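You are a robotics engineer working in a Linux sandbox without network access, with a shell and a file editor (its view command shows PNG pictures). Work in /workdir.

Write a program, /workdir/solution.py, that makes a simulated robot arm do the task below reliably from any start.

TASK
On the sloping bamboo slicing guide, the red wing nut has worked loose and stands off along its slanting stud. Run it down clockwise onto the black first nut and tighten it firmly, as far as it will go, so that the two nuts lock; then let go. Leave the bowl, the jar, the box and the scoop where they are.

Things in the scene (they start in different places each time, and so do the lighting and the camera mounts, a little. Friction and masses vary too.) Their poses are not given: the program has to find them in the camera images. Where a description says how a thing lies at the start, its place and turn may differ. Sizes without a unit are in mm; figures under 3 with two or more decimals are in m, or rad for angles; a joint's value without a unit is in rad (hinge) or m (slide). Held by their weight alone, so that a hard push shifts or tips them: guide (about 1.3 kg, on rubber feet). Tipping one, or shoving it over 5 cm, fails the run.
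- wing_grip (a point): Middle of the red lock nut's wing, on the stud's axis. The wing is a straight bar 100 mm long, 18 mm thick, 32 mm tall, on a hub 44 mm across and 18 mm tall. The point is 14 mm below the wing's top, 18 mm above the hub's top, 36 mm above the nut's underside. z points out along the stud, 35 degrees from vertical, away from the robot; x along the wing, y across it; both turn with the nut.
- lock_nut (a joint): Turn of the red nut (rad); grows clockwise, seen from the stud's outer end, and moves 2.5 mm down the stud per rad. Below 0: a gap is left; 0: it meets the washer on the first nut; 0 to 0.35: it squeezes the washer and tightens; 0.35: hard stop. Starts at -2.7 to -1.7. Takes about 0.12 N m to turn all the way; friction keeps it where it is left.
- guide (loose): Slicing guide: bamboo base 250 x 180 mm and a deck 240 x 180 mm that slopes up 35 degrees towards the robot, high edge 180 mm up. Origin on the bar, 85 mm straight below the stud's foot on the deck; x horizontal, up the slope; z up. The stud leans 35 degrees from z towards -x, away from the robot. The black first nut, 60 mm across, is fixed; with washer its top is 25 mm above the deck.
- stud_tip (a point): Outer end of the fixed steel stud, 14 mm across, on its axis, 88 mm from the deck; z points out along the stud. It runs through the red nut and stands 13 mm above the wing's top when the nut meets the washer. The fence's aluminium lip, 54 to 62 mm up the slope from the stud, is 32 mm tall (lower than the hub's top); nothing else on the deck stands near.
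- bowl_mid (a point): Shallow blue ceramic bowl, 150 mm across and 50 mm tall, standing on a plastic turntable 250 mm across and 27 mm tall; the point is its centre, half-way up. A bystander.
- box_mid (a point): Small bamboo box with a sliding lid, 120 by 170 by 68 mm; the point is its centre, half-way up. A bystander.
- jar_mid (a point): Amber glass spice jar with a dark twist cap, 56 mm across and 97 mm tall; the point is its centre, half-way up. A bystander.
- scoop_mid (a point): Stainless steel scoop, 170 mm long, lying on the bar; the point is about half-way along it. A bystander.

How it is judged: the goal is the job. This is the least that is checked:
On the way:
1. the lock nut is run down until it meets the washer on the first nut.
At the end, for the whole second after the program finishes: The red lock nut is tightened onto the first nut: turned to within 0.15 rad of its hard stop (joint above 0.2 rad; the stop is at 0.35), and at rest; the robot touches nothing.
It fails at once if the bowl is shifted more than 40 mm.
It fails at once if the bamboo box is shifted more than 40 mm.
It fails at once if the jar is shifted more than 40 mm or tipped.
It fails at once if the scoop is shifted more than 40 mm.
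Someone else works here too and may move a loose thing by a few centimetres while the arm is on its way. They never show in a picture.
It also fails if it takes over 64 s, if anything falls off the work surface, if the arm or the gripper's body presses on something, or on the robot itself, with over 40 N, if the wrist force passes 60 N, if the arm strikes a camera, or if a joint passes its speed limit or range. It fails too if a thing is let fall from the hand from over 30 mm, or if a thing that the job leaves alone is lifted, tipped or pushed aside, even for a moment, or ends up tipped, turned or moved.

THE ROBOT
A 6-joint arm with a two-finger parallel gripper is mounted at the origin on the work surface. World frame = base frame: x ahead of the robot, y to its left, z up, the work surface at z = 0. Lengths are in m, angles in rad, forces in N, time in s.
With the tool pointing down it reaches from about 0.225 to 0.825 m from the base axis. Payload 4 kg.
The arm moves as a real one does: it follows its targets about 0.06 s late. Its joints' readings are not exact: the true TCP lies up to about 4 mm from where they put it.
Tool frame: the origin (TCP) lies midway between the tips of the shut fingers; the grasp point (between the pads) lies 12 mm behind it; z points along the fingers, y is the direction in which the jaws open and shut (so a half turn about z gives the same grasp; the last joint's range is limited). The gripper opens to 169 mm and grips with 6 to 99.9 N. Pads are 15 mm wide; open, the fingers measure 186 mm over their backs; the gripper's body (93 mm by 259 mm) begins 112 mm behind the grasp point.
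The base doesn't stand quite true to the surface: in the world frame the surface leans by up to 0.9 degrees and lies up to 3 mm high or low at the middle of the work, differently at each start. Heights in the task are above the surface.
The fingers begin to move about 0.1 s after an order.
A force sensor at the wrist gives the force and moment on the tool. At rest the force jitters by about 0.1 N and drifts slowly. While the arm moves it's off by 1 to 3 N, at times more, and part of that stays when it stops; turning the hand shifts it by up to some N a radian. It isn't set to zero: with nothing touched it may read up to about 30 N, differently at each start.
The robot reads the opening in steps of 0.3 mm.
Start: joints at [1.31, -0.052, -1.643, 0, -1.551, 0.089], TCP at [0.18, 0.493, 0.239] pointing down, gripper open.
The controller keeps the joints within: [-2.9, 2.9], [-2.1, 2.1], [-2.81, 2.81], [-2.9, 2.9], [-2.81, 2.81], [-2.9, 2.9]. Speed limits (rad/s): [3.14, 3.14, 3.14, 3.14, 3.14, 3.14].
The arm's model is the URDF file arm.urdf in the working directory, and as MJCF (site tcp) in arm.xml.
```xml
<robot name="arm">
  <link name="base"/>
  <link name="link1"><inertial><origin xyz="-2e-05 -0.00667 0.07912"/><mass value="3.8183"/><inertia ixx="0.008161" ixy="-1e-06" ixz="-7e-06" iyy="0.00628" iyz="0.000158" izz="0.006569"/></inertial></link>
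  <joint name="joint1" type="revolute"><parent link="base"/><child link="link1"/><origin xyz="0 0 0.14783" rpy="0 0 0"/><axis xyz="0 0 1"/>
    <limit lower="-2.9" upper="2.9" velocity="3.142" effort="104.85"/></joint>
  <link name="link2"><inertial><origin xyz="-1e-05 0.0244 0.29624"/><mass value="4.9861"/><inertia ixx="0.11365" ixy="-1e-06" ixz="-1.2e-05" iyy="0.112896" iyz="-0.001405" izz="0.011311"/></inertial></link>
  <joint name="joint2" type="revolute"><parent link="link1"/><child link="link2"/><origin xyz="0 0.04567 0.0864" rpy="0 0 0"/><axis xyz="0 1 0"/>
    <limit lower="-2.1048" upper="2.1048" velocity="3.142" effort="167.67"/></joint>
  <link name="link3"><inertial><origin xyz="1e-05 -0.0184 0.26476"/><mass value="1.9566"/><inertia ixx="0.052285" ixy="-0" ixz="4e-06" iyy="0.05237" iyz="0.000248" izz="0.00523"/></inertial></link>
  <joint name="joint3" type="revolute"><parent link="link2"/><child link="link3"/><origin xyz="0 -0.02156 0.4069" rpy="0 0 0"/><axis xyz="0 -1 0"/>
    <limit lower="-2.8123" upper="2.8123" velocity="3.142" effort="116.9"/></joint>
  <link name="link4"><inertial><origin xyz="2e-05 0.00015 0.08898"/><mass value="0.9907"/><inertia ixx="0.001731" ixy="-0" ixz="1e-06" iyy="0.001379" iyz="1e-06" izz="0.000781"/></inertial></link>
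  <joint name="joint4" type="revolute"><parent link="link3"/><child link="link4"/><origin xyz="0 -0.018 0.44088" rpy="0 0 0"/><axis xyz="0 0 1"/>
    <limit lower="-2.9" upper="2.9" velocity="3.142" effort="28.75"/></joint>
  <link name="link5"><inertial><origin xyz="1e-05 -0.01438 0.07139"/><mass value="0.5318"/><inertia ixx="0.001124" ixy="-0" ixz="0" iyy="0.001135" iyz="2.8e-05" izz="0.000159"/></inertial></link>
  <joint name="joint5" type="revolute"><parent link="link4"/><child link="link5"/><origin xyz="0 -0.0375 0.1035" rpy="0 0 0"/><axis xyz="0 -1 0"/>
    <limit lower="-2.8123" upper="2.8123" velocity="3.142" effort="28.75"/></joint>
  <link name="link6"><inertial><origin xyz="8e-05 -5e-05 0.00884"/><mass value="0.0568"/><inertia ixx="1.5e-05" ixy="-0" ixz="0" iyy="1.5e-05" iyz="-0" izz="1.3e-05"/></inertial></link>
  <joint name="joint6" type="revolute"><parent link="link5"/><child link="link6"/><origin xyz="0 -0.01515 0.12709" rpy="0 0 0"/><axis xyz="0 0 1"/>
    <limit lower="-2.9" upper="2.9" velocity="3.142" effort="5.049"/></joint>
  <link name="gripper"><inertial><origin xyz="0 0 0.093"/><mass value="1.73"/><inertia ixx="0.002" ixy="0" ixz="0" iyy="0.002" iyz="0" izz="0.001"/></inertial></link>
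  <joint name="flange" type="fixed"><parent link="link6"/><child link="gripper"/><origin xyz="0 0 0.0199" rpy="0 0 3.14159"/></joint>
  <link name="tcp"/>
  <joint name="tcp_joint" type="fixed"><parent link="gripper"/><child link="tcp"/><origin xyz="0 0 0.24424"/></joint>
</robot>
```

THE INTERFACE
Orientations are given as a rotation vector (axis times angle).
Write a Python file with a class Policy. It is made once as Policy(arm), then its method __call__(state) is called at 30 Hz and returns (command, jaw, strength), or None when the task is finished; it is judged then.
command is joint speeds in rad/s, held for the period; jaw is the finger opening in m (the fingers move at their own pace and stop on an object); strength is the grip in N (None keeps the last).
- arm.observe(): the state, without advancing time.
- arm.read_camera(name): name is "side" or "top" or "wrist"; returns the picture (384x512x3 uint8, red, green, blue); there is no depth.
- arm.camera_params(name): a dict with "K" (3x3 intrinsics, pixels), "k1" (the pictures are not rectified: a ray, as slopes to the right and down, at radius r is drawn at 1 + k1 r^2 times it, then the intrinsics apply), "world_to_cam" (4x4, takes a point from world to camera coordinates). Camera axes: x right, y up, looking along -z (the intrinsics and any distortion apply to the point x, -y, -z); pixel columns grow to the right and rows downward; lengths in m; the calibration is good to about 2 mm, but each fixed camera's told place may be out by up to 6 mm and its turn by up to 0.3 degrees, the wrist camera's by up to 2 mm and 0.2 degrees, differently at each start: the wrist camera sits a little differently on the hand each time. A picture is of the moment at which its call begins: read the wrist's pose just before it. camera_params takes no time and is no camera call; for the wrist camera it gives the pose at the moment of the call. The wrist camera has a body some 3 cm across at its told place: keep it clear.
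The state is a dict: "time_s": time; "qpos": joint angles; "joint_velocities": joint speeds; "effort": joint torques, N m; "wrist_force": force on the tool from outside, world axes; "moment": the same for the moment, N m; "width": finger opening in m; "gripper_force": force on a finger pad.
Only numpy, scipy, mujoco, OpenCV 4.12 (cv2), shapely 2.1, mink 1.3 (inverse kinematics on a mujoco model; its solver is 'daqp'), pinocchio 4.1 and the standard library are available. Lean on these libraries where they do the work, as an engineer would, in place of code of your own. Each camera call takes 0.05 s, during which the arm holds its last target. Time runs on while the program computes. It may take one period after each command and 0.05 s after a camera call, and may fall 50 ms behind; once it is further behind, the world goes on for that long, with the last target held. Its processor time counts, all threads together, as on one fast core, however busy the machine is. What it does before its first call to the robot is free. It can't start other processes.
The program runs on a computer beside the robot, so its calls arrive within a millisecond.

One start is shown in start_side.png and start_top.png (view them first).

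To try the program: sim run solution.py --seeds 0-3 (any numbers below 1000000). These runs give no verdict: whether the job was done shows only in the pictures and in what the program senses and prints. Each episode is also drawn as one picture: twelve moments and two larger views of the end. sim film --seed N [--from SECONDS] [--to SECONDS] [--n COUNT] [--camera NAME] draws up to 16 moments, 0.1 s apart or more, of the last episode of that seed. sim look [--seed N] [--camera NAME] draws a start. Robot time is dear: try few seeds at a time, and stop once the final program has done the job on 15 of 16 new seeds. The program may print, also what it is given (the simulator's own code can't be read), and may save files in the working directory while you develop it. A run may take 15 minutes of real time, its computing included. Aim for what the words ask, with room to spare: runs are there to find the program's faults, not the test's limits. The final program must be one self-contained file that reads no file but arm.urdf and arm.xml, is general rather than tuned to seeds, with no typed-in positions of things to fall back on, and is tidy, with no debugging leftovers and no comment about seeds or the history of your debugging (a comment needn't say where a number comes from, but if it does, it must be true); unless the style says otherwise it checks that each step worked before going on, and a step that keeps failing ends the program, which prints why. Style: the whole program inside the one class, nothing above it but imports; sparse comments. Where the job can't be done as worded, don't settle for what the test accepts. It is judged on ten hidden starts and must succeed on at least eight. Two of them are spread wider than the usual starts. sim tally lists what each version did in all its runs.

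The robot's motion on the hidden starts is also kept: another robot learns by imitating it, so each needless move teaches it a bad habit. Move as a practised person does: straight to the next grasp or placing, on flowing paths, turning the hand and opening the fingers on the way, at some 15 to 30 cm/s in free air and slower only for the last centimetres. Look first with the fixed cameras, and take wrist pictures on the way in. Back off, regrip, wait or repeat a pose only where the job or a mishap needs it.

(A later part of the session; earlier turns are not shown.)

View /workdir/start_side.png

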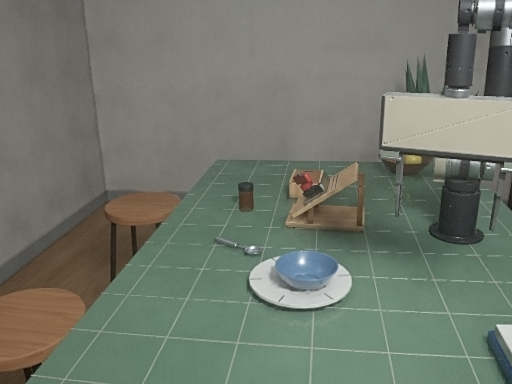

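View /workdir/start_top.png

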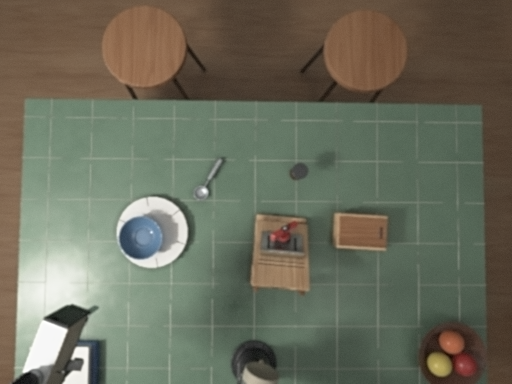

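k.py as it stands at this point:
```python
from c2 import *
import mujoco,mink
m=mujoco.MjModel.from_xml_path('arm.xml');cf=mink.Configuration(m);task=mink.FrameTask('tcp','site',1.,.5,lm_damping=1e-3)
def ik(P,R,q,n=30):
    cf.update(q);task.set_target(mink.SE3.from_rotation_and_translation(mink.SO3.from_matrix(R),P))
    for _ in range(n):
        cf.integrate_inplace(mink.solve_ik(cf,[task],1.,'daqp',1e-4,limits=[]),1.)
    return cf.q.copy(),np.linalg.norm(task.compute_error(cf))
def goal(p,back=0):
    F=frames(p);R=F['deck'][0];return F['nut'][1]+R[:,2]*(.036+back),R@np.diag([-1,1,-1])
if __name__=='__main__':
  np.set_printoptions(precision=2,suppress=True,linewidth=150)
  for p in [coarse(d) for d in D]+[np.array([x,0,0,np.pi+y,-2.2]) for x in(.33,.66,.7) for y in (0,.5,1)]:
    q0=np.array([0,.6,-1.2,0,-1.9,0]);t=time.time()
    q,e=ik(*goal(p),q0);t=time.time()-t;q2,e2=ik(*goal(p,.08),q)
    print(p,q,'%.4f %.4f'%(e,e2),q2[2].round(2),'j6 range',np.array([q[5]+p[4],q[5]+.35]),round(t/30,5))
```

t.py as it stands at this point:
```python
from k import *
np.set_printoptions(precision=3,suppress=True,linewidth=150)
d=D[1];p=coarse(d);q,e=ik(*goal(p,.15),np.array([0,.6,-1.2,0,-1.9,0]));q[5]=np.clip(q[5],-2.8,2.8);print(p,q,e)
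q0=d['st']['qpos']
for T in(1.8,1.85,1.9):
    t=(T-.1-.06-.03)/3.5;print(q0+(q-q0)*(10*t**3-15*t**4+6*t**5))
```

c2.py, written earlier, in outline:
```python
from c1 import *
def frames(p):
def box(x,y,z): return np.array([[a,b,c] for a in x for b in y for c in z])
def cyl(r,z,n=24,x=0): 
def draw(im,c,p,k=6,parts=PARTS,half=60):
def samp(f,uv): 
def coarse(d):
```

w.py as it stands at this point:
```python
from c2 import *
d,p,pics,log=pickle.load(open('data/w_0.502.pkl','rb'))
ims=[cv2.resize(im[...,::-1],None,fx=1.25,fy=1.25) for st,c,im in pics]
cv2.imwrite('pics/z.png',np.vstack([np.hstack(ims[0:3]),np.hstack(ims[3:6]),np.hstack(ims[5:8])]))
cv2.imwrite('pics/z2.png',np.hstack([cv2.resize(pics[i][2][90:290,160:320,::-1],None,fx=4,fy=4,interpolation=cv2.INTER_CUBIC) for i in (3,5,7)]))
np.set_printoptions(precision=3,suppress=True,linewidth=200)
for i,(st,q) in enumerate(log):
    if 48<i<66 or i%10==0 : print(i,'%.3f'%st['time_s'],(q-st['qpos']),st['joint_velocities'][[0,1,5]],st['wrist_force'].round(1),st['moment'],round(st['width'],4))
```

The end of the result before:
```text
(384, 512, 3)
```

```bash
cd /workdir; cat > dist.py <<'E'
from k import *
np.set_printoptions(precision=3,suppress=True,linewidth=150)
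ref=D[2]
def g(im):
    w=(feats(im)[1]<-.03).astype(np.uint8);w=cv2.morphologyEx(w,cv2.MORPH_CLOSE,np.ones((5,5)))
    w[125:300,90:440]=1
    return cv2.GaussianBlur(w.astype(np.float32),(0,0),5)
out=[]
for s in range(100,220):
    im=cv2.imread('looks/%d.png'%s)[...,::-1].copy()
    H=np.eye(3,dtype=np.float32);mask=np.ones((384,512),np.uint8);mask[285:,:130]=0
    cc,H=cv2.findTransformECC(g(ref['top']),g(im),H,cv2.MOTION_HOMOGRAPHY,(3,100,1e-6),mask,1)
    w=cv2.warpPerspective(im,H,(512,384),flags=cv2.INTER_LINEAR|cv2.WARP_INVERSE_MAP)
    p=coarse(dict(top=w,top_p=ref['top_p']));q,e=ik(*goal(p),np.array([0,.6,-1.2,0,-1.9,0]))
    out.append(np.r_[s,cc,p,q,q[5]+p[4]])
out=np.array(out);np.save('dist.npy',out)
for i in(11,13,2): o=out[np.argsort(out[:,i])];print(o[:10]);print(o[-4:]);print()
print(out.min(0),out.max(0));print(np.sort(out[:,2]))
E
python dist.py
```

```text
[[194.      0.946   0.655   0.157   0.      3.211  -2.199   0.238   1.448   0.218   0.158  -2.507   0.266  -1.934]
 [110.      0.967   0.677  -0.005   0.      2.878  -2.069  -0.029   1.321  -0.003   0.196  -2.406   0.339  -1.73 ]
 [218.      0.969   0.64    0.159   0.      3.596  -2.707   0.354   1.197  -0.238  -0.078  -2.314  -0.135  -2.842]
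 [193.      0.99    0.647  -0.065   0.      3.092  -2.289  -0.034   1.14   -0.326   0.011  -2.286   0.02   -2.269]
 [153.      0.965   0.646  -0.061   0.      2.964  -2.354  -0.068   1.131  -0.334   0.083  -2.282   0.144  -2.21 ]
 [158.      0.966   0.09   -0.649   0.      1.372  -2.884  -1.48    1.11   -0.356   0.213  -2.256   0.376  -2.508]
 [145.      0.965   0.628  -0.146   0.      2.761  -1.939  -0.221   1.09   -0.402   0.117  -2.251   0.205  -1.734]
 [104.      0.983   0.647   0.121   0.      2.9    -2.223   0.114   1.083  -0.398   0.254  -2.225   0.452  -1.771]
 [115.      0.988   0.639  -0.045   0.      3.282  -2.786   0.043   1.061  -0.465  -0.071  -2.223  -0.123  -2.909]
 [124.      0.966   0.662  -0.029   0.      3.552  -2.489   0.134   1.095  -0.421  -0.196  -2.209  -0.346  -2.836]]
[[205.      0.994   0.413  -0.11    0.      2.439  -1.729  -0.36    0.377  -1.46    0.204  -1.881   0.347  -1.382]
 [103.      0.994   0.426  -0.065   0.      3.431  -2.402   0.084   0.386  -1.477  -0.123  -1.877  -0.207  -2.609]
 [100.      0.957   0.416  -0.04    0.      2.548  -2.117  -0.218   0.344  -1.498   0.222  -1.869   0.379  -1.738]
 [142.      0.963   0.391  -0.11    0.      3.747  -1.849   0.138   0.222  -1.695  -0.267  -1.776  -0.447  -2.296]]

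[[190.      0.99    0.05   -0.637   0.      2.396  -2.79   -1.228   0.855  -0.817  -0.298  -2.007  -0.534  -3.324]
 [196.      0.973   0.491   0.062   0.      3.892  -2.84    0.402   0.501  -1.331  -0.207  -1.886  -0.354  -3.194]
 [219.      0.967   0.576  -0.102   0.      3.649  -2.549   0.088   0.714  -1.031  -0.255  -1.954  -0.447  -2.996]
 [106.      0.966   0.487  -0.085   0.      3.386  -2.766   0.034   0.544  -1.264  -0.128  -1.931  -0.219  -2.985]
 [214.      0.971   0.568   0.105   0.      3.837  -2.625   0.397   0.745  -0.978  -0.187  -2.002  -0.326  -2.951]
 [128.      0.948   0.446  -0.002   0.      3.37   -2.851   0.147   0.45   -1.385  -0.049  -1.916  -0.083  -2.934]
 [116.      0.966   0.54    0.109   0.      3.543  -2.822   0.321   0.726  -0.992  -0.051  -2.032  -0.088  -2.91 ]
 [215.      0.966   0.474   0.044   0.      3.629  -2.713   0.297   0.503  -1.32   -0.116  -1.919  -0.196  -2.909]
 [115.      0.988   0.639  -0.045   0.      3.282  -2.786   0.043   1.061  -0.465  -0.071  -2.223  -0.123  -2.909]
 [123.      0.964   0.579   0.044   0.      3.374  -2.824   0.18    0.824  -0.84   -0.035  -2.087  -0.06   -2.884]]
[[192.      0.959   0.564  -0.108   0.      2.635  -1.718  -0.233   0.776  -0.899   0.176  -2.054   0.308  -1.41 ]
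 [172.      0.985   0.496   0.173   0.      3.032  -1.767   0.247   0.615  -1.134   0.219  -1.965   0.382  -1.385]
 [205.      0.994   0.413  -0.11    0.      2.439  -1.729  -0.36    0.377  -1.46    0.204  -1.881   0.347  -1.382]
 [180.      0.956   0.485  -0.006   0.      2.647  -1.683  -0.118   0.506  -1.286   0.226  -1.918   0.392  -1.291]]

[[190.      0.99    0.05   -0.637   0.      2.396  -2.79   -1.228   0.855  -0.817  -0.298  -2.007  -0.534  -3.324]
 [158.      0.966   0.09   -0.649   0.      1.372  -2.884  -1.48    1.11   -0.356   0.213  -2.256   0.376  -2.508]
 [142.      0.963   0.391  -0.11    0.      3.747  -1.849   0.138   0.222  -1.695  -0.267  -1.776  -0.447  -2.296]
 [131.      0.973   0.404   0.041   0.      3.121  -2.447   0.123   0.363  -1.486   0.087  -1.897   0.146  -2.301]
 [205.      0.994   0.413  -0.11    0.      2.439  -1.729  -0.36    0.377  -1.46    0.204  -1.881   0.347  -1.382]
 [100.      0.957   0.416  -0.04    0.      2.548  -2.117  -0.218   0.344  -1.498   0.222  -1.869   0.379  -1.738]
 [138.      0.958   0.416  -0.088   0.      3.013  -2.03   -0.111   0.408  -1.437   0.011  -1.907   0.018  -2.012]
 [185.      0.994   0.417  -0.068   0.      2.983  -2.023  -0.092   0.404  -1.44    0.041  -1.907   0.068  -1.955]
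 [129.      0.949   0.424  -0.093   0.      3.153  -2.086  -0.064   0.42   -1.427  -0.045  -1.904  -0.076  -2.162]
 [197.      0.953   0.424  -0.118   0.      3.242  -2.598  -0.067   0.42   -1.43   -0.101  -1.894  -0.169  -2.767]]
[[104.      0.983   0.647   0.121   0.      2.9    -2.223   0.114   1.083  -0.398   0.254  -2.225   0.452  -1.771]
 [194.      0.946   0.655   0.157   0.      3.211  -2.199   0.238   1.448   0.218   0.158  -2.507   0.266  -1.934]
 [124.      0.966   0.662  -0.029   0.      3.552  -2.489   0.134   1.095  -0.421  -0.196  -2.209  -0.346  -2.836]
 [110.      0.967   0.677  -0.005   0.      2.878  -2.069  -0.029   1.321  -0.003   0.196  -2.406   0.339  -1.73 ]]

[100.      0.939   0.05   -0.649   0.      1.372  -2.884  -1.48    0.222  -1.695  -0.298  -2.507  -0.534  -3.324] [219.      0.998   0.677   0.19    0.      3.892  -1.683   0.461   1.448   0.218   0.254  -1.776   0.452  -1.291]
[0.05  0.09  0.391 0.404 0.413 0.416 0.416 0.417 0.424 0.424 0.425 0.426 0.429 0.43  0.431 0.437 0.439 0.44  0.44  0.446 0.446 0.447 0.447 0.451
 0.454 0.457 0.458 0.461 0.466 0.467 0.467 0.47  0.473 0.474 0.474 0.48  0.482 0.483 0.485 0.486 0.487 0.487 0.488 0.488 0.49  0.491 0.491 0.495
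 0.496 0.498 0.499 0.499 0.502 0.505 0.507 0.51  0.511 0.52  0.52  0.522 0.524 0.526 0.527 0.529 0.53  0.531 0.533 0.536 0.539 0.54  0.54  0.544
 0.544 0.544 0.548 0.548 0.549 0.55  0.553 0.554 0.562 0.564 0.568 0.568 0.569 0.573 0.576 0.577 0.579 0.581 0.582 0.583 0.59  0.593 0.594 0.597
 0.6   0.6   0.602 0.602 0.602 0.603 0.613 0.616 0.617 0.617 0.62  0.627 0.627 0.628 0.629 0.631 0.639 0.64  0.646 0.647 0.647 0.655 0.662 0.677]
```

```bash
cd /workdir; cat > t.py <<'E'
from k import *
np.set_printoptions(precision=0,suppress=True,linewidth=170)
da=mujoco.MjData(m)
g=np.array([[x,y,z] for x in np.linspace(-.0465,.0465,12) for y in np.linspace(-.13,.13,30) for z in (-.215,)])
def clr(j5,j6):
    da.qpos[:]=[0,0,0,0,j5,j6];mujoco.mj_kinematics(m,da);P=g@da.site_xmat[0].reshape(3,3).T+da.site_xpos[0]
    return np.linalg.norm((P-da.body('link4').xpos)[:,:2],axis=1).min()*1e3
print(clr(-2.29,-1.28),clr(-2.25,-1.22))
for j5 in(-2.08,-2.15,-2.2): print(j5,np.array([clr(j5,j) for j in np.arange(-2.9,1,.2)]))
r=[]
for s in(158,190,110,194):
    im=cv2.imread('looks/%d.png'%s);red,w=feats(im[...,::-1]);s=np.s_[130:290,170:350]
    r.append(cv2.resize(np.vstack([im[s],cv2.cvtColor(np.clip(red[s]*400,0,255).astype(np.uint8),8)]),None,fx=2.7,fy=2.7))
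cv2.imwrite('pics/z.png',np.hstack(r))
E
python t.py
```

View /workdir/pics/z.png

```text
52.56998094188366 60.705026080774594
-2.08 [136. 137. 136. 130. 117. 100.  91.  92.  94.  93.  91.  97. 110. 121. 128. 134. 137. 137. 135. 128.]
-2.15 [127. 129. 127. 121. 107.  88.  77.  78.  81.  79.  76.  84.  98. 110. 119. 125. 128. 129. 126. 118.]
-2.2 [121. 122. 120. 114. 100.  79.  67.  68.  71.  69.  66.  74.  90. 103. 112. 118. 122. 122. 119. 110.]
```

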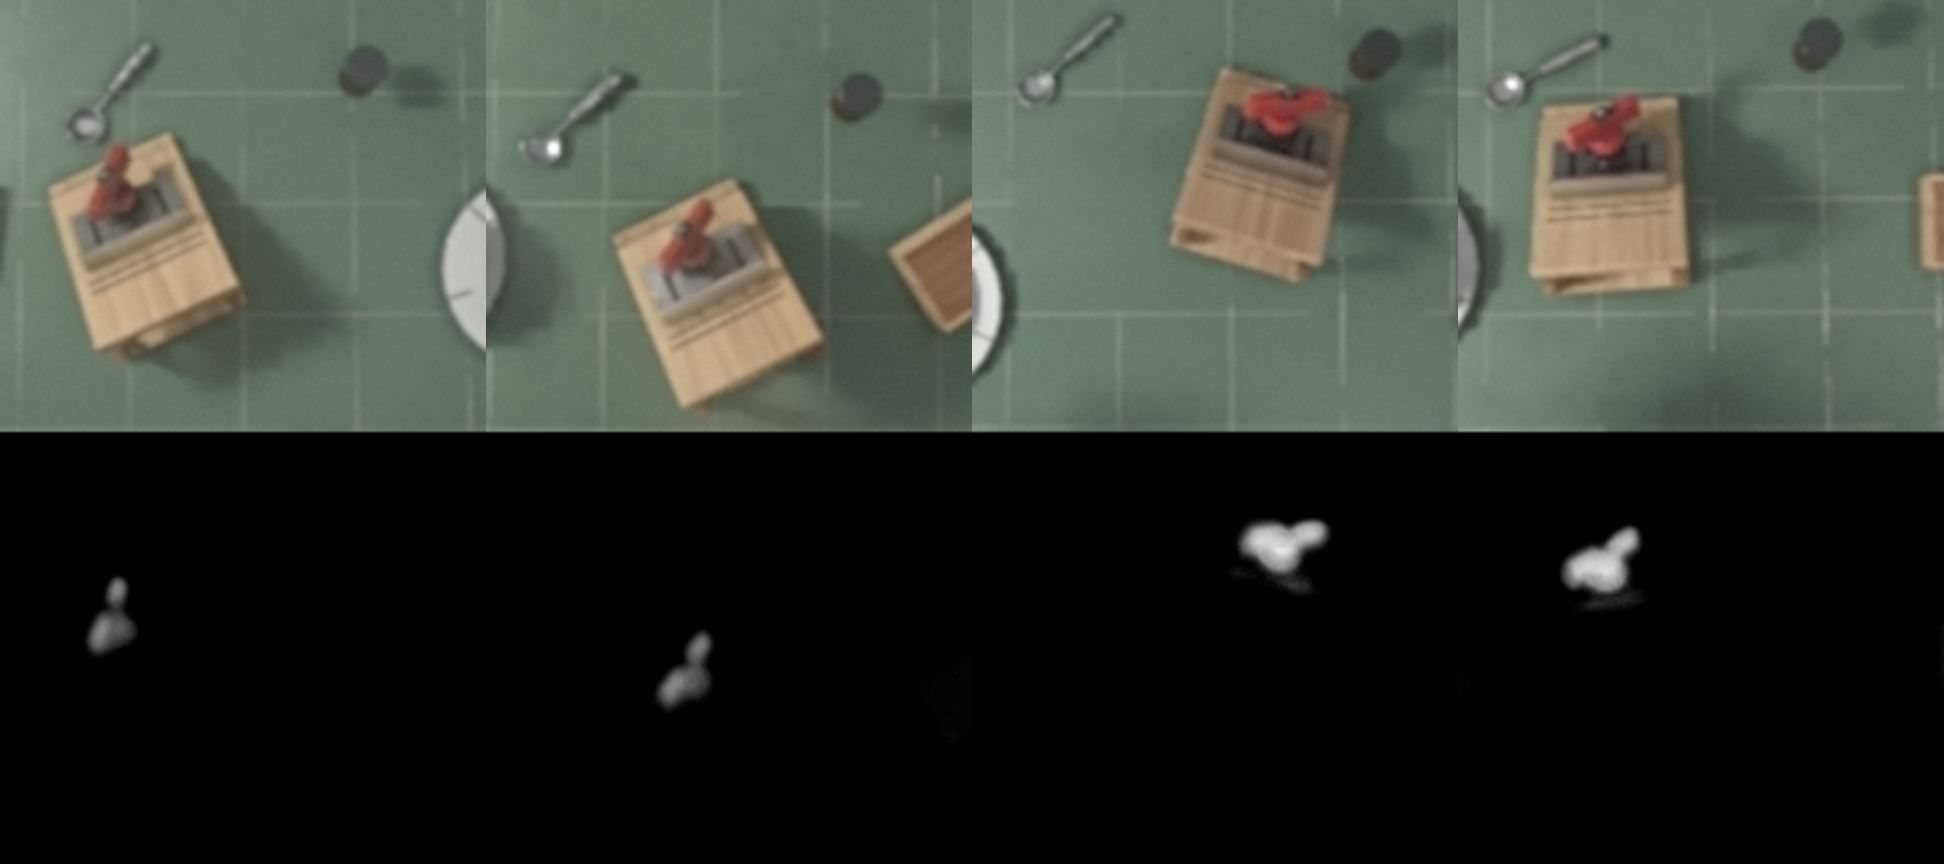

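```bash
cd /workdir; cat > solution.py <<'E'
import itertools
from pathlib import Path

import cv2
import mink
import mujoco
import numpy as np
import shapely
from scipy.interpolate import BPoly
from scipy.optimize import least_squares
from scipy.spatial.transform import Rotation


class Policy:
    """Grips the wing nut along its stud and runs it down to its stop in one turn of the wrist.

    A pose is (x, y, z, yaw) of the guide followed by the turn of the nut.
    """

    DT = 1 / 30
    SLOPE = np.radians(35)
    PITCH = 0.0025
    STOP = 0.35
    ROLL_LIMIT = 2.86
    BEND_LIMIT = 2.14  # bent further, the gripper's body comes close to the forearm
    OPENING = 0.06
    RUN_GRIP, FIRM_GRIP = 16.0, 45.0
    FIRM_TORQUE = 0.45

    class Failure(Exception):
        pass

    def __init__(self, arm):
        self.arm = arm
        model = mujoco.MjModel.from_xml_path("arm.xml")
        model.jnt_range[2, 1] = -0.3
        model.jnt_range[4, 0] = -self.BEND_LIMIT
        self.model, self.data = model, mujoco.MjData(model)
        self.ik = mink.Configuration(model)
        self.ik_task = mink.FrameTask("tcp", "site", position_cost=100.0, orientation_cost=1.0)
        self.ik_limits = [mink.ConfigurationLimit(model)]

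        ball = np.array([v for v in itertools.product((-1, 0, 1), repeat=3) if any(v)])
        ball = ball / np.linalg.norm(ball, axis=1, keepdims=True)
        wing = self.box((-0.046, 0.046), (-0.005, 0.005), (0.022, 0.046))
        wing = (wing[:, None] + 0.004 * ball).reshape(-1, 3)
        hub = np.array([[0.022 * np.cos(a), 0.022 * np.sin(a), z]
                        for a in np.arange(32) * np.pi / 16 for z in (0.001, 0.017)])
        deck = self.box((-0.075, 0.165), (-0.09, 0.09), (-0.012, 0.0))
        base = self.box((-0.08, 0.17), (-0.09, 0.09), (-0.082, -0.068))
        self.parts = {"nut": [wing, hub], "deck": [deck, Rotation.from_euler("y", self.SLOPE).apply(base)]}

        self.jaw, self.grip = self.OPENING, self.RUN_GRIP
        self.steps = self.run()

    def __call__(self, state):
        self.state = state
        try:
            return next(self.steps, None)
        except self.Failure as why:
            print("Stopped:", why)
            return None

    # ---- geometry

    @staticmethod
    def box(xs, ys, zs):
        return np.array(list(itertools.product(xs, ys, zs)))

    @staticmethod
    def ease(t):
        t = np.clip(t, 0, 1)
        return t * t * (3 - 2 * t)

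    def frames(self, pose):
        """Rotation and origin of the deck (at the stud's foot) and of the nut (at its underside)."""
        deck, nut = Rotation.from_euler("ZYZ", [[pose[3], -self.SLOPE, t] for t in (0, -pose[4])]).as_matrix()
        foot = pose[:3] + [0, 0, 0.085]
        return {"deck": (deck, foot), "nut": (nut, foot + deck[:, 2] * (0.025 - self.PITCH * pose[4]))}

    @staticmethod
    def project(points, frame, cam):
        to_cam = cam["world_to_cam"]
        p = (points @ frame[0].T + frame[1]) @ to_cam[:3, :3].T + to_cam[:3, 3]
        s = p[:, :2] * [1, -1] / -p[:, 2:]
        s = s * (1 + cam["k1"] * (s * s).sum(1, keepdims=True))
        return s @ cam["K"][:2, :2].T + cam["K"][:2, 2]

    @staticmethod
    def backproject(pixel, height, cam):
        lens = np.array([cam["k1"], 0, 0, 0])
        s = cv2.undistortPoints(np.array([[pixel]], float), cam["K"], lens).ravel()
        to_world = np.linalg.inv(cam["world_to_cam"])
        ray = to_world[:3, :3] @ [s[0], -s[1], -1]
        return to_world[:3, 3] + ray * (height - to_world[2, 3]) / ray[2]

    # ---- vision

    @staticmethod
    def sample(image, pixels):
        """Values at an n x m x 2 array of pixels; NaN outside the picture."""
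        return cv2.remap(image, pixels.astype(np.float32), None, cv2.INTER_LINEAR, borderValue=np.nan)

    def find(self, picture, cam):
        """The guide's pose in one picture, or None."""
        r, g, b = cv2.split(cv2.GaussianBlur(picture.astype(np.float32), (0, 0), 0.7))
        colour = {"deck": r - g, "nut": r - g - 1.2 * np.maximum(g - b, 0)}
        pose = self.rough_pose(colour["nut"] / (r + 15), colour["deck"] / (r + g + 15), cam)
        if pose is None:
            return None
        for reach in (10, 6, 4, 3):
            pose, support = self.fit_outlines(pose, colour, cam, reach)
        self.support = support
        return pose if min(support) > 0.35 else None

    def rough_pose(self, red, warm, cam):
        """Tries each red patch as the nut, and each yaw, for bamboo inside the deck's edges and none outside."""
        mask = (red > 0.16).astype(np.uint8)
        range_ = np.linalg.inv(cam["world_to_cam"])[2, 3] - 0.13
        scale = cam["K"][0, 0] / range_
        blob = np.ones((int(0.02 * scale) | 1,) * 2)
        count, _, stats, centres = cv2.connectedComponentsWithStats(cv2.morphologyEx(mask, cv2.MORPH_CLOSE, blob))
        inside = self.box(np.linspace(-0.06, 0.15, 12), (-0.078, 0.078), (0,))
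        rim = np.vstack([inside, inside * [1, 1.3, 1]])
        wing = self.box((-0.045, -0.035, -0.025, 0.025, 0.035, 0.045), (0,), (0.04,))
        best, best_score = None, 0.35
        for i in np.argsort(-stats[1:, cv2.CC_STAT_AREA])[:4] + 1:
            if not 4e-4 < stats[i, cv2.CC_STAT_AREA] / scale ** 2 < 8e-3:
                continue
            x, y, _ = self.backproject(centres[i], 0.132, cam)
            if not 0.25 < np.hypot(x, y) < 0.9:
                continue
            poses = [np.array([x + 0.033 * np.cos(a), y + 0.033 * np.sin(a), 0, a, -2.2])
                     for a in np.arctan2(y, x) + np.pi + np.arange(-1.3, 1.31, 0.065)]
            pixels = np.array([self.project(rim, self.frames(p)["deck"], cam) for p in poses])
            wood = np.nan_to_num(np.clip(self.sample(warm, pixels) / 0.1 + 0.3, 0, 1))
            scores = wood[:, :len(inside)].mean(1) - wood[:, len(inside):].mean(1)
            if scores.max() > best_score:
                best, best_score = poses[scores.argmax()], scores.max()
        self.score = best_score
        if best is None:
            return None
        poses = [np.r_[best[:4], turn] for turn in np.arange(-2.95, 0.1, 0.1)]
        pixels = np.array([self.project(wing, self.frames(p)["nut"], cam) for p in poses])
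        return poses[np.nansum(self.sample(cv2.GaussianBlur(mask.astype(np.float32), (0, 0), 0.005 * scale), pixels), 1).argmax()]

    def outline(self, name, frame, cam):
        """Points on the silhouette of the nut or the guide, and their outward normals in the picture."""
        hulls, points, normals = [], [], []
        for part in self.parts[name]:
            pixels = self.project(part, frame, cam)
            order = cv2.convexHull(pixels.astype(np.float32), returnPoints=False).ravel()
            order = np.r_[order, order[0]]
            along = np.r_[0, np.cumsum(np.linalg.norm(np.diff(pixels[order], axis=0), axis=1))]
            at = np.linspace(0, along[-1], 70, endpoint=False)
            here, ahead = (np.column_stack([np.interp(s, along, c) for c in part[order].T]) for s in (at, at + 0.1))
            pixels = self.project(here, frame, cam)
            tangent = self.project(ahead, frame, cam) - pixels
            hulls.append(shapely.Polygon(pixels))
            points.append(here)
            normals.append(tangent[:, ::-1] * [1, -1] / np.linalg.norm(tangent, axis=1, keepdims=True))
        points, normals = np.vstack(points), np.vstack(normals)
        beyond = self.project(points, frame, cam) + 1.5 * normals
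        free = ~np.any([shapely.contains_xy(hull, beyond) for hull in hulls], axis=0)
        return points[free], normals[free]

    def fit_outlines(self, pose, colour, cam, reach):
        """Moves the model onto the colour edges within reach pixels; also gives the share of each outline that fits."""
        offsets = np.arange(-reach, reach + 0.1, 0.5)
        matches = []
        for name, frame in self.frames(pose).items():
            points, normals = self.outline(name, frame, cam)
            pixels = self.project(points, frame, cam)
            profile = np.nan_to_num(self.sample(colour[name], pixels[:, None] + offsets[:, None] * normals[:, None]))
            drop = np.maximum(profile[:, :-4] - profile[:, 4:], 0)
            peak = drop.max(1, keepdims=True)
            weight = np.maximum(drop - 0.7 * peak, 1e-9)
            shift = weight @ offsets[2:-2] / weight.sum(1)
            seen = peak[:, 0] > max(3.0, 0.4 * np.percentile(peak, 75))
            matches.append((name, points[seen], normals[seen], (pixels + shift[:, None] * normals)[seen], len(points)))

        def gaps(p):
            frames = self.frames(p)
            return [((self.project(points, frames[name], cam) - edges) * normals).sum(1)
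                    for name, points, normals, edges, _ in matches]

        pose = least_squares(lambda p: np.r_[np.concatenate(gaps(p)), p[2] / 0.003], pose, loss="cauchy",
                             f_scale=reach / 6, x_scale=[1, 1, 1, 10, 20], max_nfev=5).x
        self.matches = matches; self.gaps = gaps(pose)
        return pose, [np.sum(abs(gap) < 1.2) / max(match[-1], 1) for gap, match in zip(gaps(pose), matches)]

    def run(self):
        yield
E
cat > vt.py <<'E'
from c2 import *
from solution import Policy
np.set_printoptions(precision=4,suppress=True,linewidth=170)
P=Policy(None)
def show(im,c,p,k=4,half=110):
    big=cv2.resize(im[...,::-1].copy(),None,fx=k,fy=k,interpolation=cv2.INTER_CUBIC);F=P.frames(p)
    for n in F:
        for u in P.project(P.outline(n,F[n],c)[0],F[n],c): cv2.circle(big,tuple(((u+.5)*k-.5).round().astype(int)),1,(255,255,0),-1)
    for m in P.matches:
        for u in m[3]: cv2.circle(big,tuple(((u+.5)*k-.5).round().astype(int)),1,(255,0,255),-1)
    u=np.clip(P.project(np.array([[.03,0,0]]),F['deck'],c)[0].astype(int),half,[512-half,384-half])
    return big[(u[1]-half)*k:(u[1]+half)*k,(u[0]-half)*k:(u[0]+half)*k]
if __name__=='__main__':
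    for d in D:
        t=time.time();p=P.find(d['top'],d['top_p']);print(p,np.round(P.support,2),round(P.score,2),round(time.time()-t,3))
    d,p,pics,log=pickle.load(open('data/w_0.502.pkl','rb'));r=[]
    for st,c,im in pics:
        t=time.time();p=P.find(im,c);print(p,np.round(P.support,2),round(P.score,2),round(time.time()-t,3))
        if p is not None: r.append(show(im,c,p))
    cv2.imwrite('pics/z.png',np.vstack([np.hstack([r[0],r[2]]),np.hstack([r[4],r[6]])]))
E
python vt.py
```

View /workdir/pics/z.png

```text
[ 0.5051 -0.1159  0.0181  2.7885 -2.3596] [0.94 0.93] 0.97 0.031
[ 0.6272  0.0619  0.0158  3.1393 -2.0021] [0.91 0.93] 0.91 0.028
[ 0.5453  0.0683  0.0138  3.1465 -1.8237] [0.94 0.94] 0.98 0.027
[ 0.5245 -0.0846  0.0151  2.815  -2.1789] [0.98 0.98] 0.98 0.028
[ 0.4875  0.0149  0.0123  2.9759 -2.2328] [0.94 0.99] 0.99 0.027
[ 0.4255  0.0822  0.0036  2.7477 -1.8853] [0.95 0.93] 0.91 0.029
[ 0.5029 -0.0071  0.0165  2.9547 -2.1852] [0.94 0.95] 0.96 0.027
[ 0.5245  0.0431  0.0081  2.7553 -2.2128] [0.97 0.93] 1.0 0.027
[ 0.4909  0.0853  0.0104  3.1848 -2.52  ] [0.99 0.93] 1.0 0.026
[ 0.4595 -0.0564  0.007   3.3191 -1.8654] [0.99 0.88] 0.96 0.027
[ 0.5933 -0.1348  0.0135  2.5493 -2.4042] [0.92 0.99] 0.97 0.025
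[ 0.5589 -0.0851  0.0017  2.3055 -2.1553] [0.94 0.96] 1.0 0.024
[ 0.4279  0.1503  0.0133  3.2387 -1.7702] [0.99 0.83] 0.88 0.026
[ 0.5661  0.1109  0.0156  3.1183 -1.7276] [0.95 0.91] 0.96 0.025
[ 0.4202  0.106   0.0037  3.844  -2.7137] [0.99 0.9 ] 0.81 0.026
[ 0.4704  0.0773  0.0037  2.5961 -1.9433] [0.91 0.94] 0.94 0.024
[ 0.5381 -0.1143  0.0144  3.0186 -2.3506] [0.96 0.98] 0.96 0.024
[ 0.5032  0.0883  0.0108  3.3571 -1.8651] [0.98 0.93] 0.97 0.025
[ 0.5207  0.0174  0.0006  3.1036 -2.5902] [0.92 0.99] 0.86 0.027
[ 0.5399  0.0628  0.0116  2.5438 -2.205 ] [0.92 0.94] 0.98 0.026
None [0.92 0.94] 0.35 0.005
[ 0.4955 -0.1168  0.0004  2.7902 -2.3539] [0.88 0.8 ] 0.82 0.027
[ 0.4965 -0.1168 -0.0004  2.7905 -2.3391] [0.84 0.85] 0.95 0.029
[ 0.4976 -0.1167 -0.0012  2.7913 -2.3043] [0.82 0.9 ] 0.89 0.028
[ 0.4957 -0.1182  0.001   2.7868 -2.3706] [0.75 0.68] 0.89 0.029
[ 0.4989 -0.1207 -0.0005  2.7909 -2.3033] [0.92 0.9 ] 0.94 0.027
[ 0.4991 -0.1207 -0.0006  2.7905 -2.2974] [0.91 0.85] 0.94 0.029
[ 0.4992 -0.1206 -0.0008  2.7911 -2.2999] [0.87 0.83] 0.91 0.028
```

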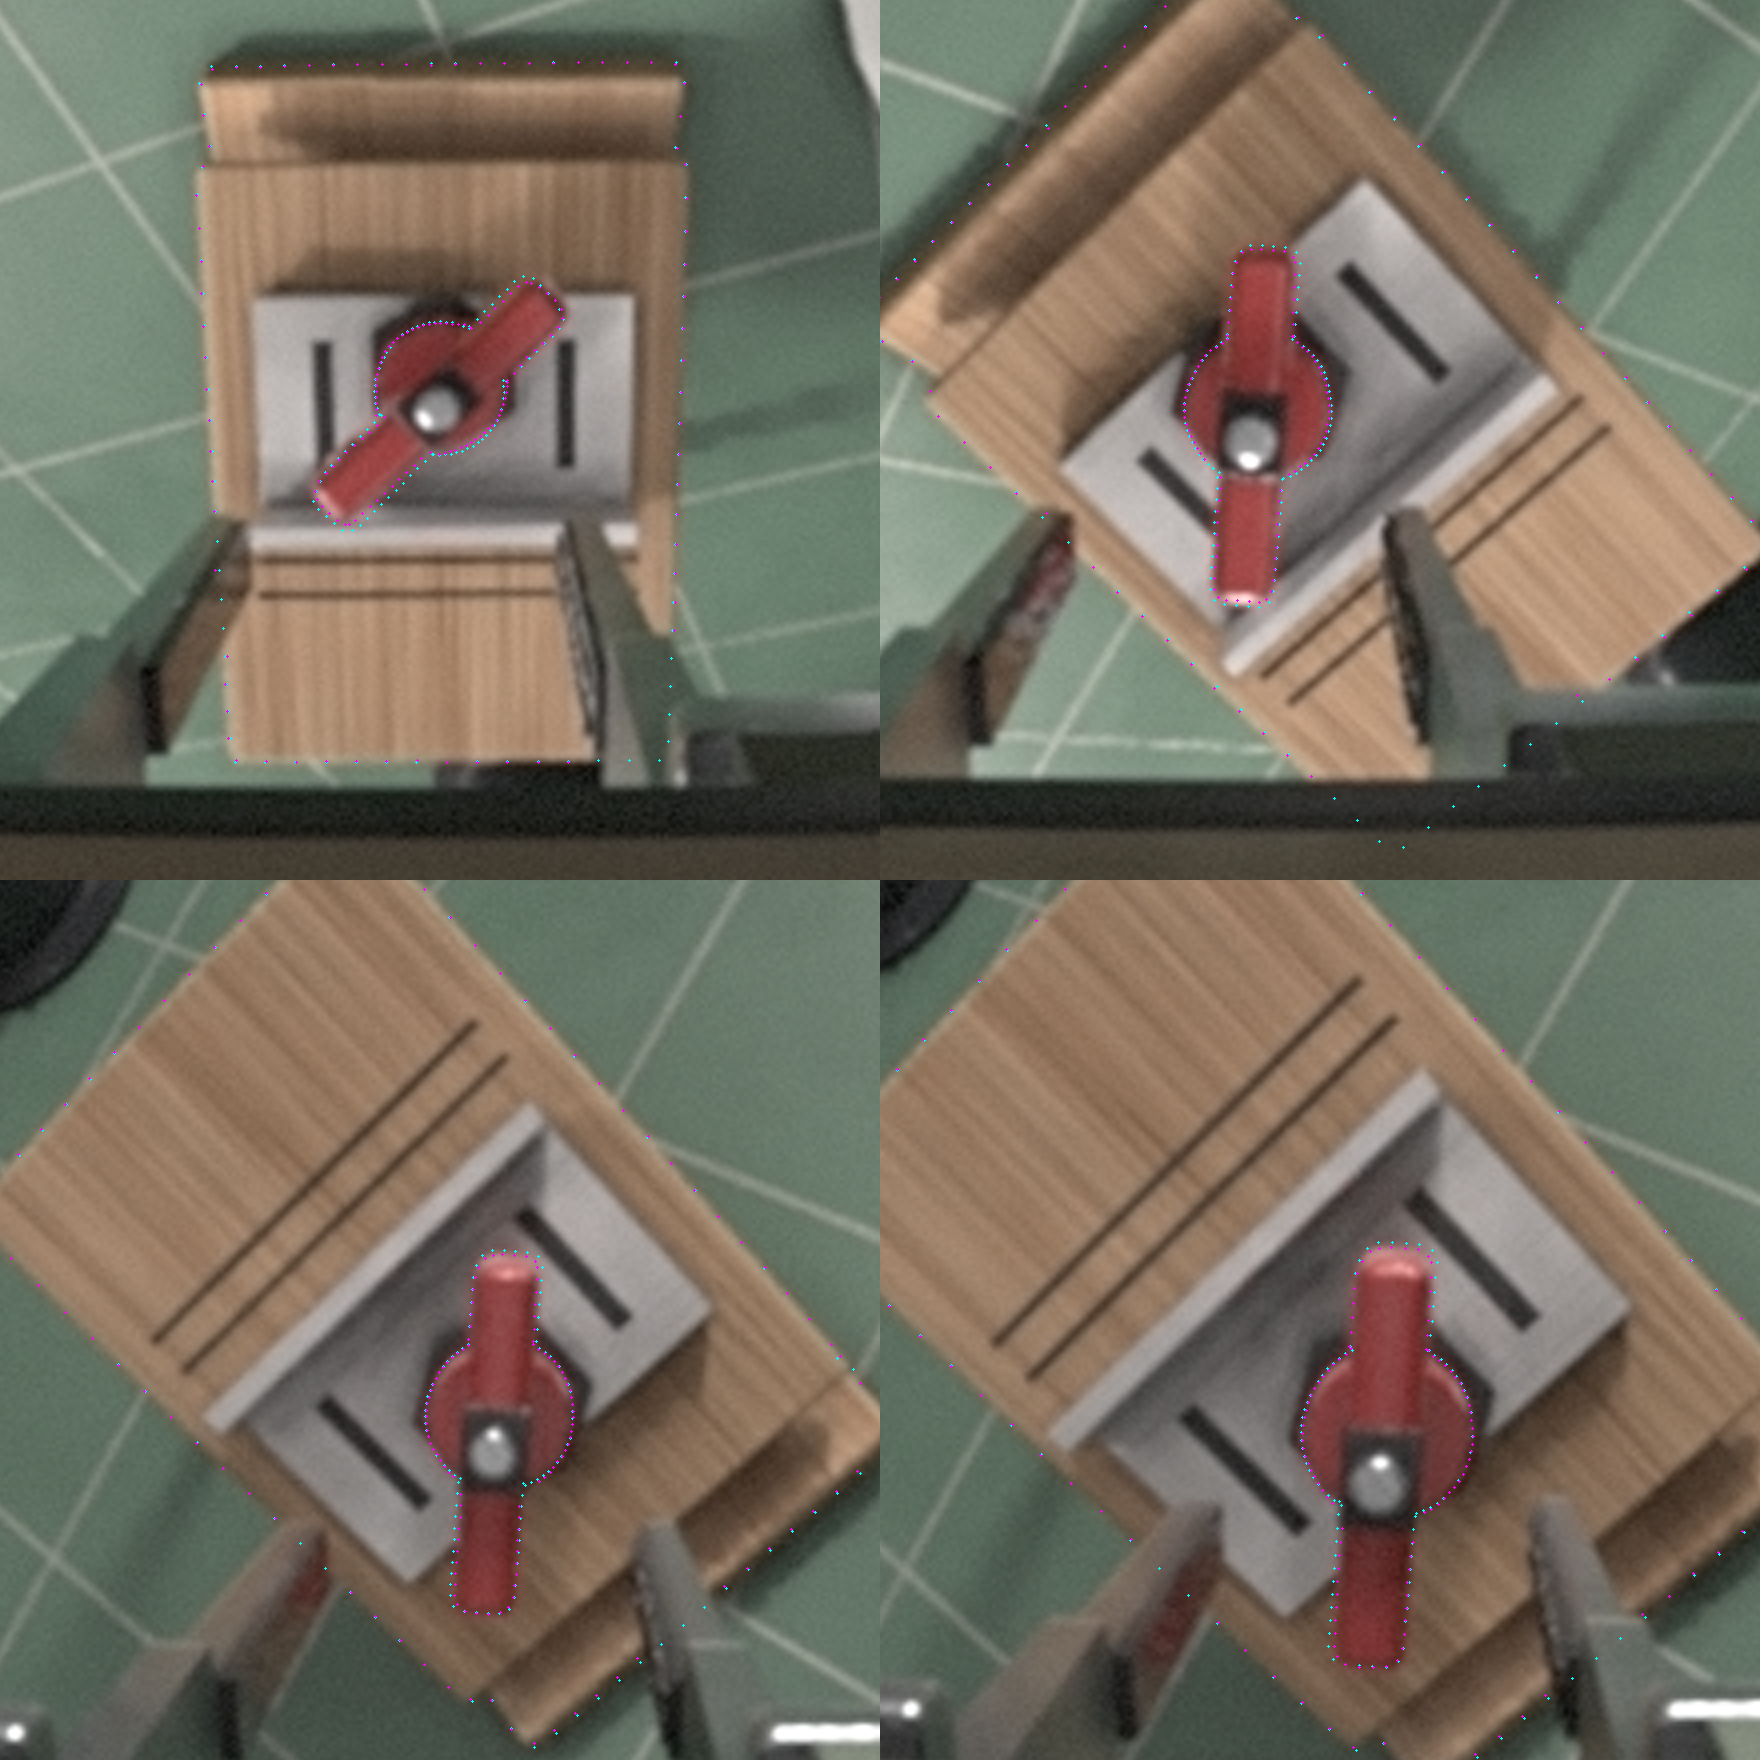

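```bash
cd /workdir; python - <<'E'
s=open('solution.py').read()
s=s.replace('''    def find(self, picture, cam):
        """The guide's pose in one picture, or None."""
''','''    def look(self, camera):
        """The guide's pose in a new picture, or None."""
        cam = self.arm.camera_params(camera)
        return self.find(self.arm.read_camera(camera), cam, 0.004 if camera == "wrist" else 1e-4)

    def find(self, picture, cam, height_spread):
''').replace("colour, cam, reach)\n        self.s","colour, cam, reach, height_spread)\n        self.s").replace("colour, cam, reach):","colour, cam, reach, height_spread):").replace("p[2] / 0.003","p[2] / height_spread")
s=s[:s.index("    def run(self):")]+'''    # ---- arm

    def tcp(self, q):
        self.data.qpos[:] = q
        mujoco.mj_kinematics(self.model, self.data)
        return self.data.site_xpos[0].copy(), self.data.site_xmat[0].reshape(3, 3).copy()

    def solve(self, point, rotation):
        """Joints that put the TCP on the point; near full reach the hand leans a little to stay off the forearm."""
        self.ik_task.set_target(mink.SE3.from_rotation_and_translation(mink.SO3.from_matrix(rotation), point))
        for _ in range(6):
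            step = mink.solve_ik(self.ik, [self.ik_task], 1.0, "daqp", damping=1e-3, limits=self.ik_limits)
            self.ik.integrate_inplace(step, 1.0)
        q = self.ik.q.copy()
        if np.linalg.norm(self.tcp(q)[0] - point) > 0.005:
            raise self.Failure("the nut is out of reach")
        return q

    def command(self, q):
        speed = (q - self.target) / self.DT
        speed /= max(1.0, abs(speed).max() / 2.5)
        self.target = self.target + speed * self.DT
        return speed, self.jaw, self.grip

    def grasp(self, pose):
        """Where the TCP grips the wing, the stud's direction, and the hand's rotation for a turn of zero."""
        frames = self.frames(pose)
        deck = frames["deck"][0]
        return frames["nut"][1] + 0.026 * deck[:, 2], deck[:, 2], deck * [-1, 1, -1]

    def wrench(self):
        return np.r_[self.state["wrist_force"], self.state["moment"]]

    # ---- the job

    def run(self):
        self.target = self.state["qpos"].copy()
        self.ik.update(self.target)
        pose = self.look("top")
        if pose is None:
            raise self.Failure("the wing nut is not to be seen")
        pose = yield from self.approach(pose)
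        yield from self.close(pose)
        yield from self.tighten(pose)
        yield from self.leave(pose)

    def approach(self, seen):
        """One sweep from where the hand is to the wing, corrected by wrist pictures on the way in."""
        start, start_rotation = self.tcp(self.target)
        start_roll = self.target[5]
        self.ik.update(self.target)
        pose, lead = seen.copy(), seen.copy()
        looks = [0.13, 0.075, 0.042]
        grid = np.linspace(0, 1, 200)
        left, speed = None, 0.0
        while left is None or left > 0:
            lead += 0.3 * (seen - lead)
            pose += 0.3 * (lead - pose)
            point, axis, rotation = self.grasp(pose)
            above = point + 0.05 * axis + [0, 0, 0.15]
            knots = [start, (start + above) / 2, above, point + 0.08 * axis, point + 0.04 * axis, point]
            path = BPoly(np.array(knots)[:, None], [0, 1])(grid[::-1])
            distance = np.r_[0, np.cumsum(np.linalg.norm(np.diff(path, axis=0), axis=1))]
            if left is None:
                left = total = distance[-1]

            unsettled = np.linalg.norm(self.grasp(seen)[0] - point) + 0.03 * abs(seen - pose)[3:].sum()
            wanted = min(0.28, 0.035 + 1.0 * left, np.sqrt(0.4 * left) + 0.005)
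            if unsettled > 0.004:
                wanted = min(wanted, 1.5 * max(left - 0.042, 0))
            speed = np.clip(wanted, speed - 0.8 * self.DT, speed + 0.6 * self.DT)
            left = max(left - speed * self.DT, 0)

            here = np.array([np.interp(left * distance[-1] / total, distance, c) for c in path.T])
            share = self.ease((total - left) / (total - 0.04))
            swing = Rotation.from_matrix(rotation @ start_rotation.T).as_rotvec()
            q = self.solve(here, Rotation.from_rotvec(share * swing).as_matrix() @ start_rotation)
            q[5] = start_roll + share * (max(q[5] + pose[4], -self.ROLL_LIMIT) - start_roll)
            yield self.command(q)

            if looks and left < looks[0]:
                looks.pop(0)
                found = self.look("wrist")
                if found is not None:
                    seen = found
        self.roll = q[5] - self.ik.q[5]
        return pose

    def close(self, pose):
        self.point, axis, rotation = self.grasp(pose)
        for _ in range(4):
            yield self.command(self.target)
        self.zero = self.wrench()
        self.jaw = 0.0
        for _ in range(25):
            yield self.command(self.target)

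    def tighten(self, pose):
        point, axis, rotation = self.grasp(pose)
        turn, speed = self.roll, 0.0
        while turn < 0.6:
            speed = min(speed + 4 * self.DT, 1.5, 0.3 + 2.5 * max(0.1 - turn, 0))
            turn += speed * self.DT
            if turn > -0.1:
                self.grip = self.FIRM_GRIP
            self.point = point - axis * self.PITCH * (turn - pose[4])
            q = self.solve(self.point, rotation)
            q[5] += turn
            self.roll = turn
            yield self.command(q)
            if (self.wrench() - self.zero)[3:] @ axis > self.FIRM_TORQUE:
                break
        for _ in range(8):
            yield self.command(self.target)

    def leave(self, pose):
        _, axis, rotation = self.grasp(pose)
        self.jaw = self.OPENING
        for _ in range(8):
            yield self.command(self.target)
        for t in np.linspace(0, 1, 22)[1:]:
            s = self.ease(t)
            q = self.solve(self.point + 0.05 * s * axis + [0, 0, 0.03 * s * s], rotation)
            q[5] += self.roll
            yield self.command(q)
        for _ in range(4):
            yield self.command(self.target)
'''
open('solution.py','w').write(s)
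E
cat > dev.py <<'E'
import sys,os,pickle,time;sys.path.insert(0,'/workdir')
import numpy as np, solution
class Policy(solution.Policy):
    def __init__(s,arm):
        super().__init__(arm);s.log=[];s.pics=[];s.phase='';np.set_printoptions(precision=4,suppress=True)
    def find(s,im,cam,*a):
        p=super().find(im,cam,*a);s.pics.append((s.state['time_s'],im,cam,p,s.state['qpos']));return p
    def __call__(s,st):
        r=super().__call__(st);g=s.steps;names=[]
        while g is not None and getattr(g,'gi_frame',None): names.append(g.gi_code.co_name);g=g.gi_yieldfrom
        s.log.append(dict(st,target=s.target.copy(),phase=names[1] if len(names)>1 else '',roll=getattr(s,'roll',0),zero=getattr(s,'zero',np.zeros(6)),point=np.array(getattr(s,'point',np.zeros(3))),dbg=getattr(s,'dbg',None)))
        if r is None:
            s.look('wrist');s.look('top')
            name='data/r_%.3f_%.3f.pkl'%tuple(s.pics[0][3][:2]);pickle.dump((s.log,s.pics),open(name,'wb'));print(name)
            for p in s.pics: print('%.2f'%p[0],p[3])
        return r
E
cat > fake.py <<'E'
# kinematic dry run of the approach for path checks
from k import *
import solution
np.set_printoptions(precision=3,suppress=True,linewidth=170)
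def dry(p):
    P=solution.Policy(None);P.look=lambda c:p.copy();q=np.array([1.31,-.052,-1.643,0,-1.551,.089])
    P.state=dict(qpos=q,wrist_force=np.zeros(3),moment=np.zeros(3),width=.06);P.target=q.copy();Q=[];V=[]
    for v,j,g in P.approach(p.copy()): Q.append(P.target.copy());V.append(v)
    Q=np.array(Q);V=np.array(V);T=[P.tcp(q) for q in Q];R,o=P.frames(p)['deck'];Rn,on=P.frames(p)['nut']
    tips=np.array([[t+r[:,1]*s*.034+r[:,0]*x*.008 for s in(-1,1) for x in (-1,1)] for t,r in T])
    L=(tips-o)@R;dd=np.linalg.norm(np.maximum(abs(L-[.045,0,-.006])-[.12,.09,.006],0),axis=-1).min()
    N=(tips-on)@Rn;dn=np.linalg.norm(np.maximum(abs(N-[0,0,.034])-[.05,.009,.016],0),axis=-1).min()
    lean=np.degrees(np.arccos(-T[-1][1][:,2]@R[:,2]))
    return np.r_[len(Q)/30,abs(V).max(),abs(np.diff(V,axis=0)).max()*30,dd,dn,lean,Q[:,4].min(),Q[:,2].max(),max(t[2] for t,r in T),np.linalg.norm(np.diff([t for t,r in T],axis=0),axis=1).sum()]
if __name__=='__main__':
    X=np.load('dist.npy');X=X[X[:,2]>.2][:,2:7];X=np.vstack([X,[.71,0,0,3.14,-2],[.69,.15,0,3.3,-2.7],[.35,.18,0,3.9,-2.7],[.35,-.2,0,2.2,-1.7],[.4,-.2,0,3.9,-2.7],[.4,.2,0,2.3,-1.7]])
    O=np.array([dry(p) for p in X]);print('T vmax amax deck wing lean j5 j3 zmax len');print(O[:-6].min(0),O[:-6].max(0),O[-6:],sep='\n');print(np.sort(O[:,5])[-20:])
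E
time python fake.py
```

```text
T vmax amax deck wing lean j5 j3 zmax len
[ 3.4    0.88   1.775  0.053  0.02     nan -2.14  -1.572  0.272  0.553]
[ 4.667  2.156 14.284  0.058  0.025    nan -1.976 -0.403  0.273  0.906]
[[ 4.433  1.1   10.897  0.05   0.024 10.198 -2.14  -0.3    0.272  0.846]
 [ 4.067  1.636 11.743  0.054  0.025  9.911 -2.14  -0.3    0.273  0.742]
 [ 3.     2.5   27.914  0.058  0.025    nan -2.017 -1.397  0.273  0.446]
 [ 4.433  1.026  1.559  0.055  0.023    nan -2.018 -1.437  0.272  0.845]
 [ 4.233  1.661  2.941  0.058  0.017  0.    -1.935 -1.641  0.273  0.785]
 [ 3.267  1.059  3.699  0.055  0.023  0.    -1.855 -1.577  0.272  0.52 ]]
[nan nan nan nan nan nan nan nan nan nan nan nan nan nan nan nan nan nan nan nan]
/workdir/fake.py:13: RuntimeWarning: invalid value encountered in arccos
  lean=np.degrees(np.arccos(-T[-1][1][:,2]@R[:,2]))

real	0m10.137s
user	0m10.583s
sys	0m0.138s
```

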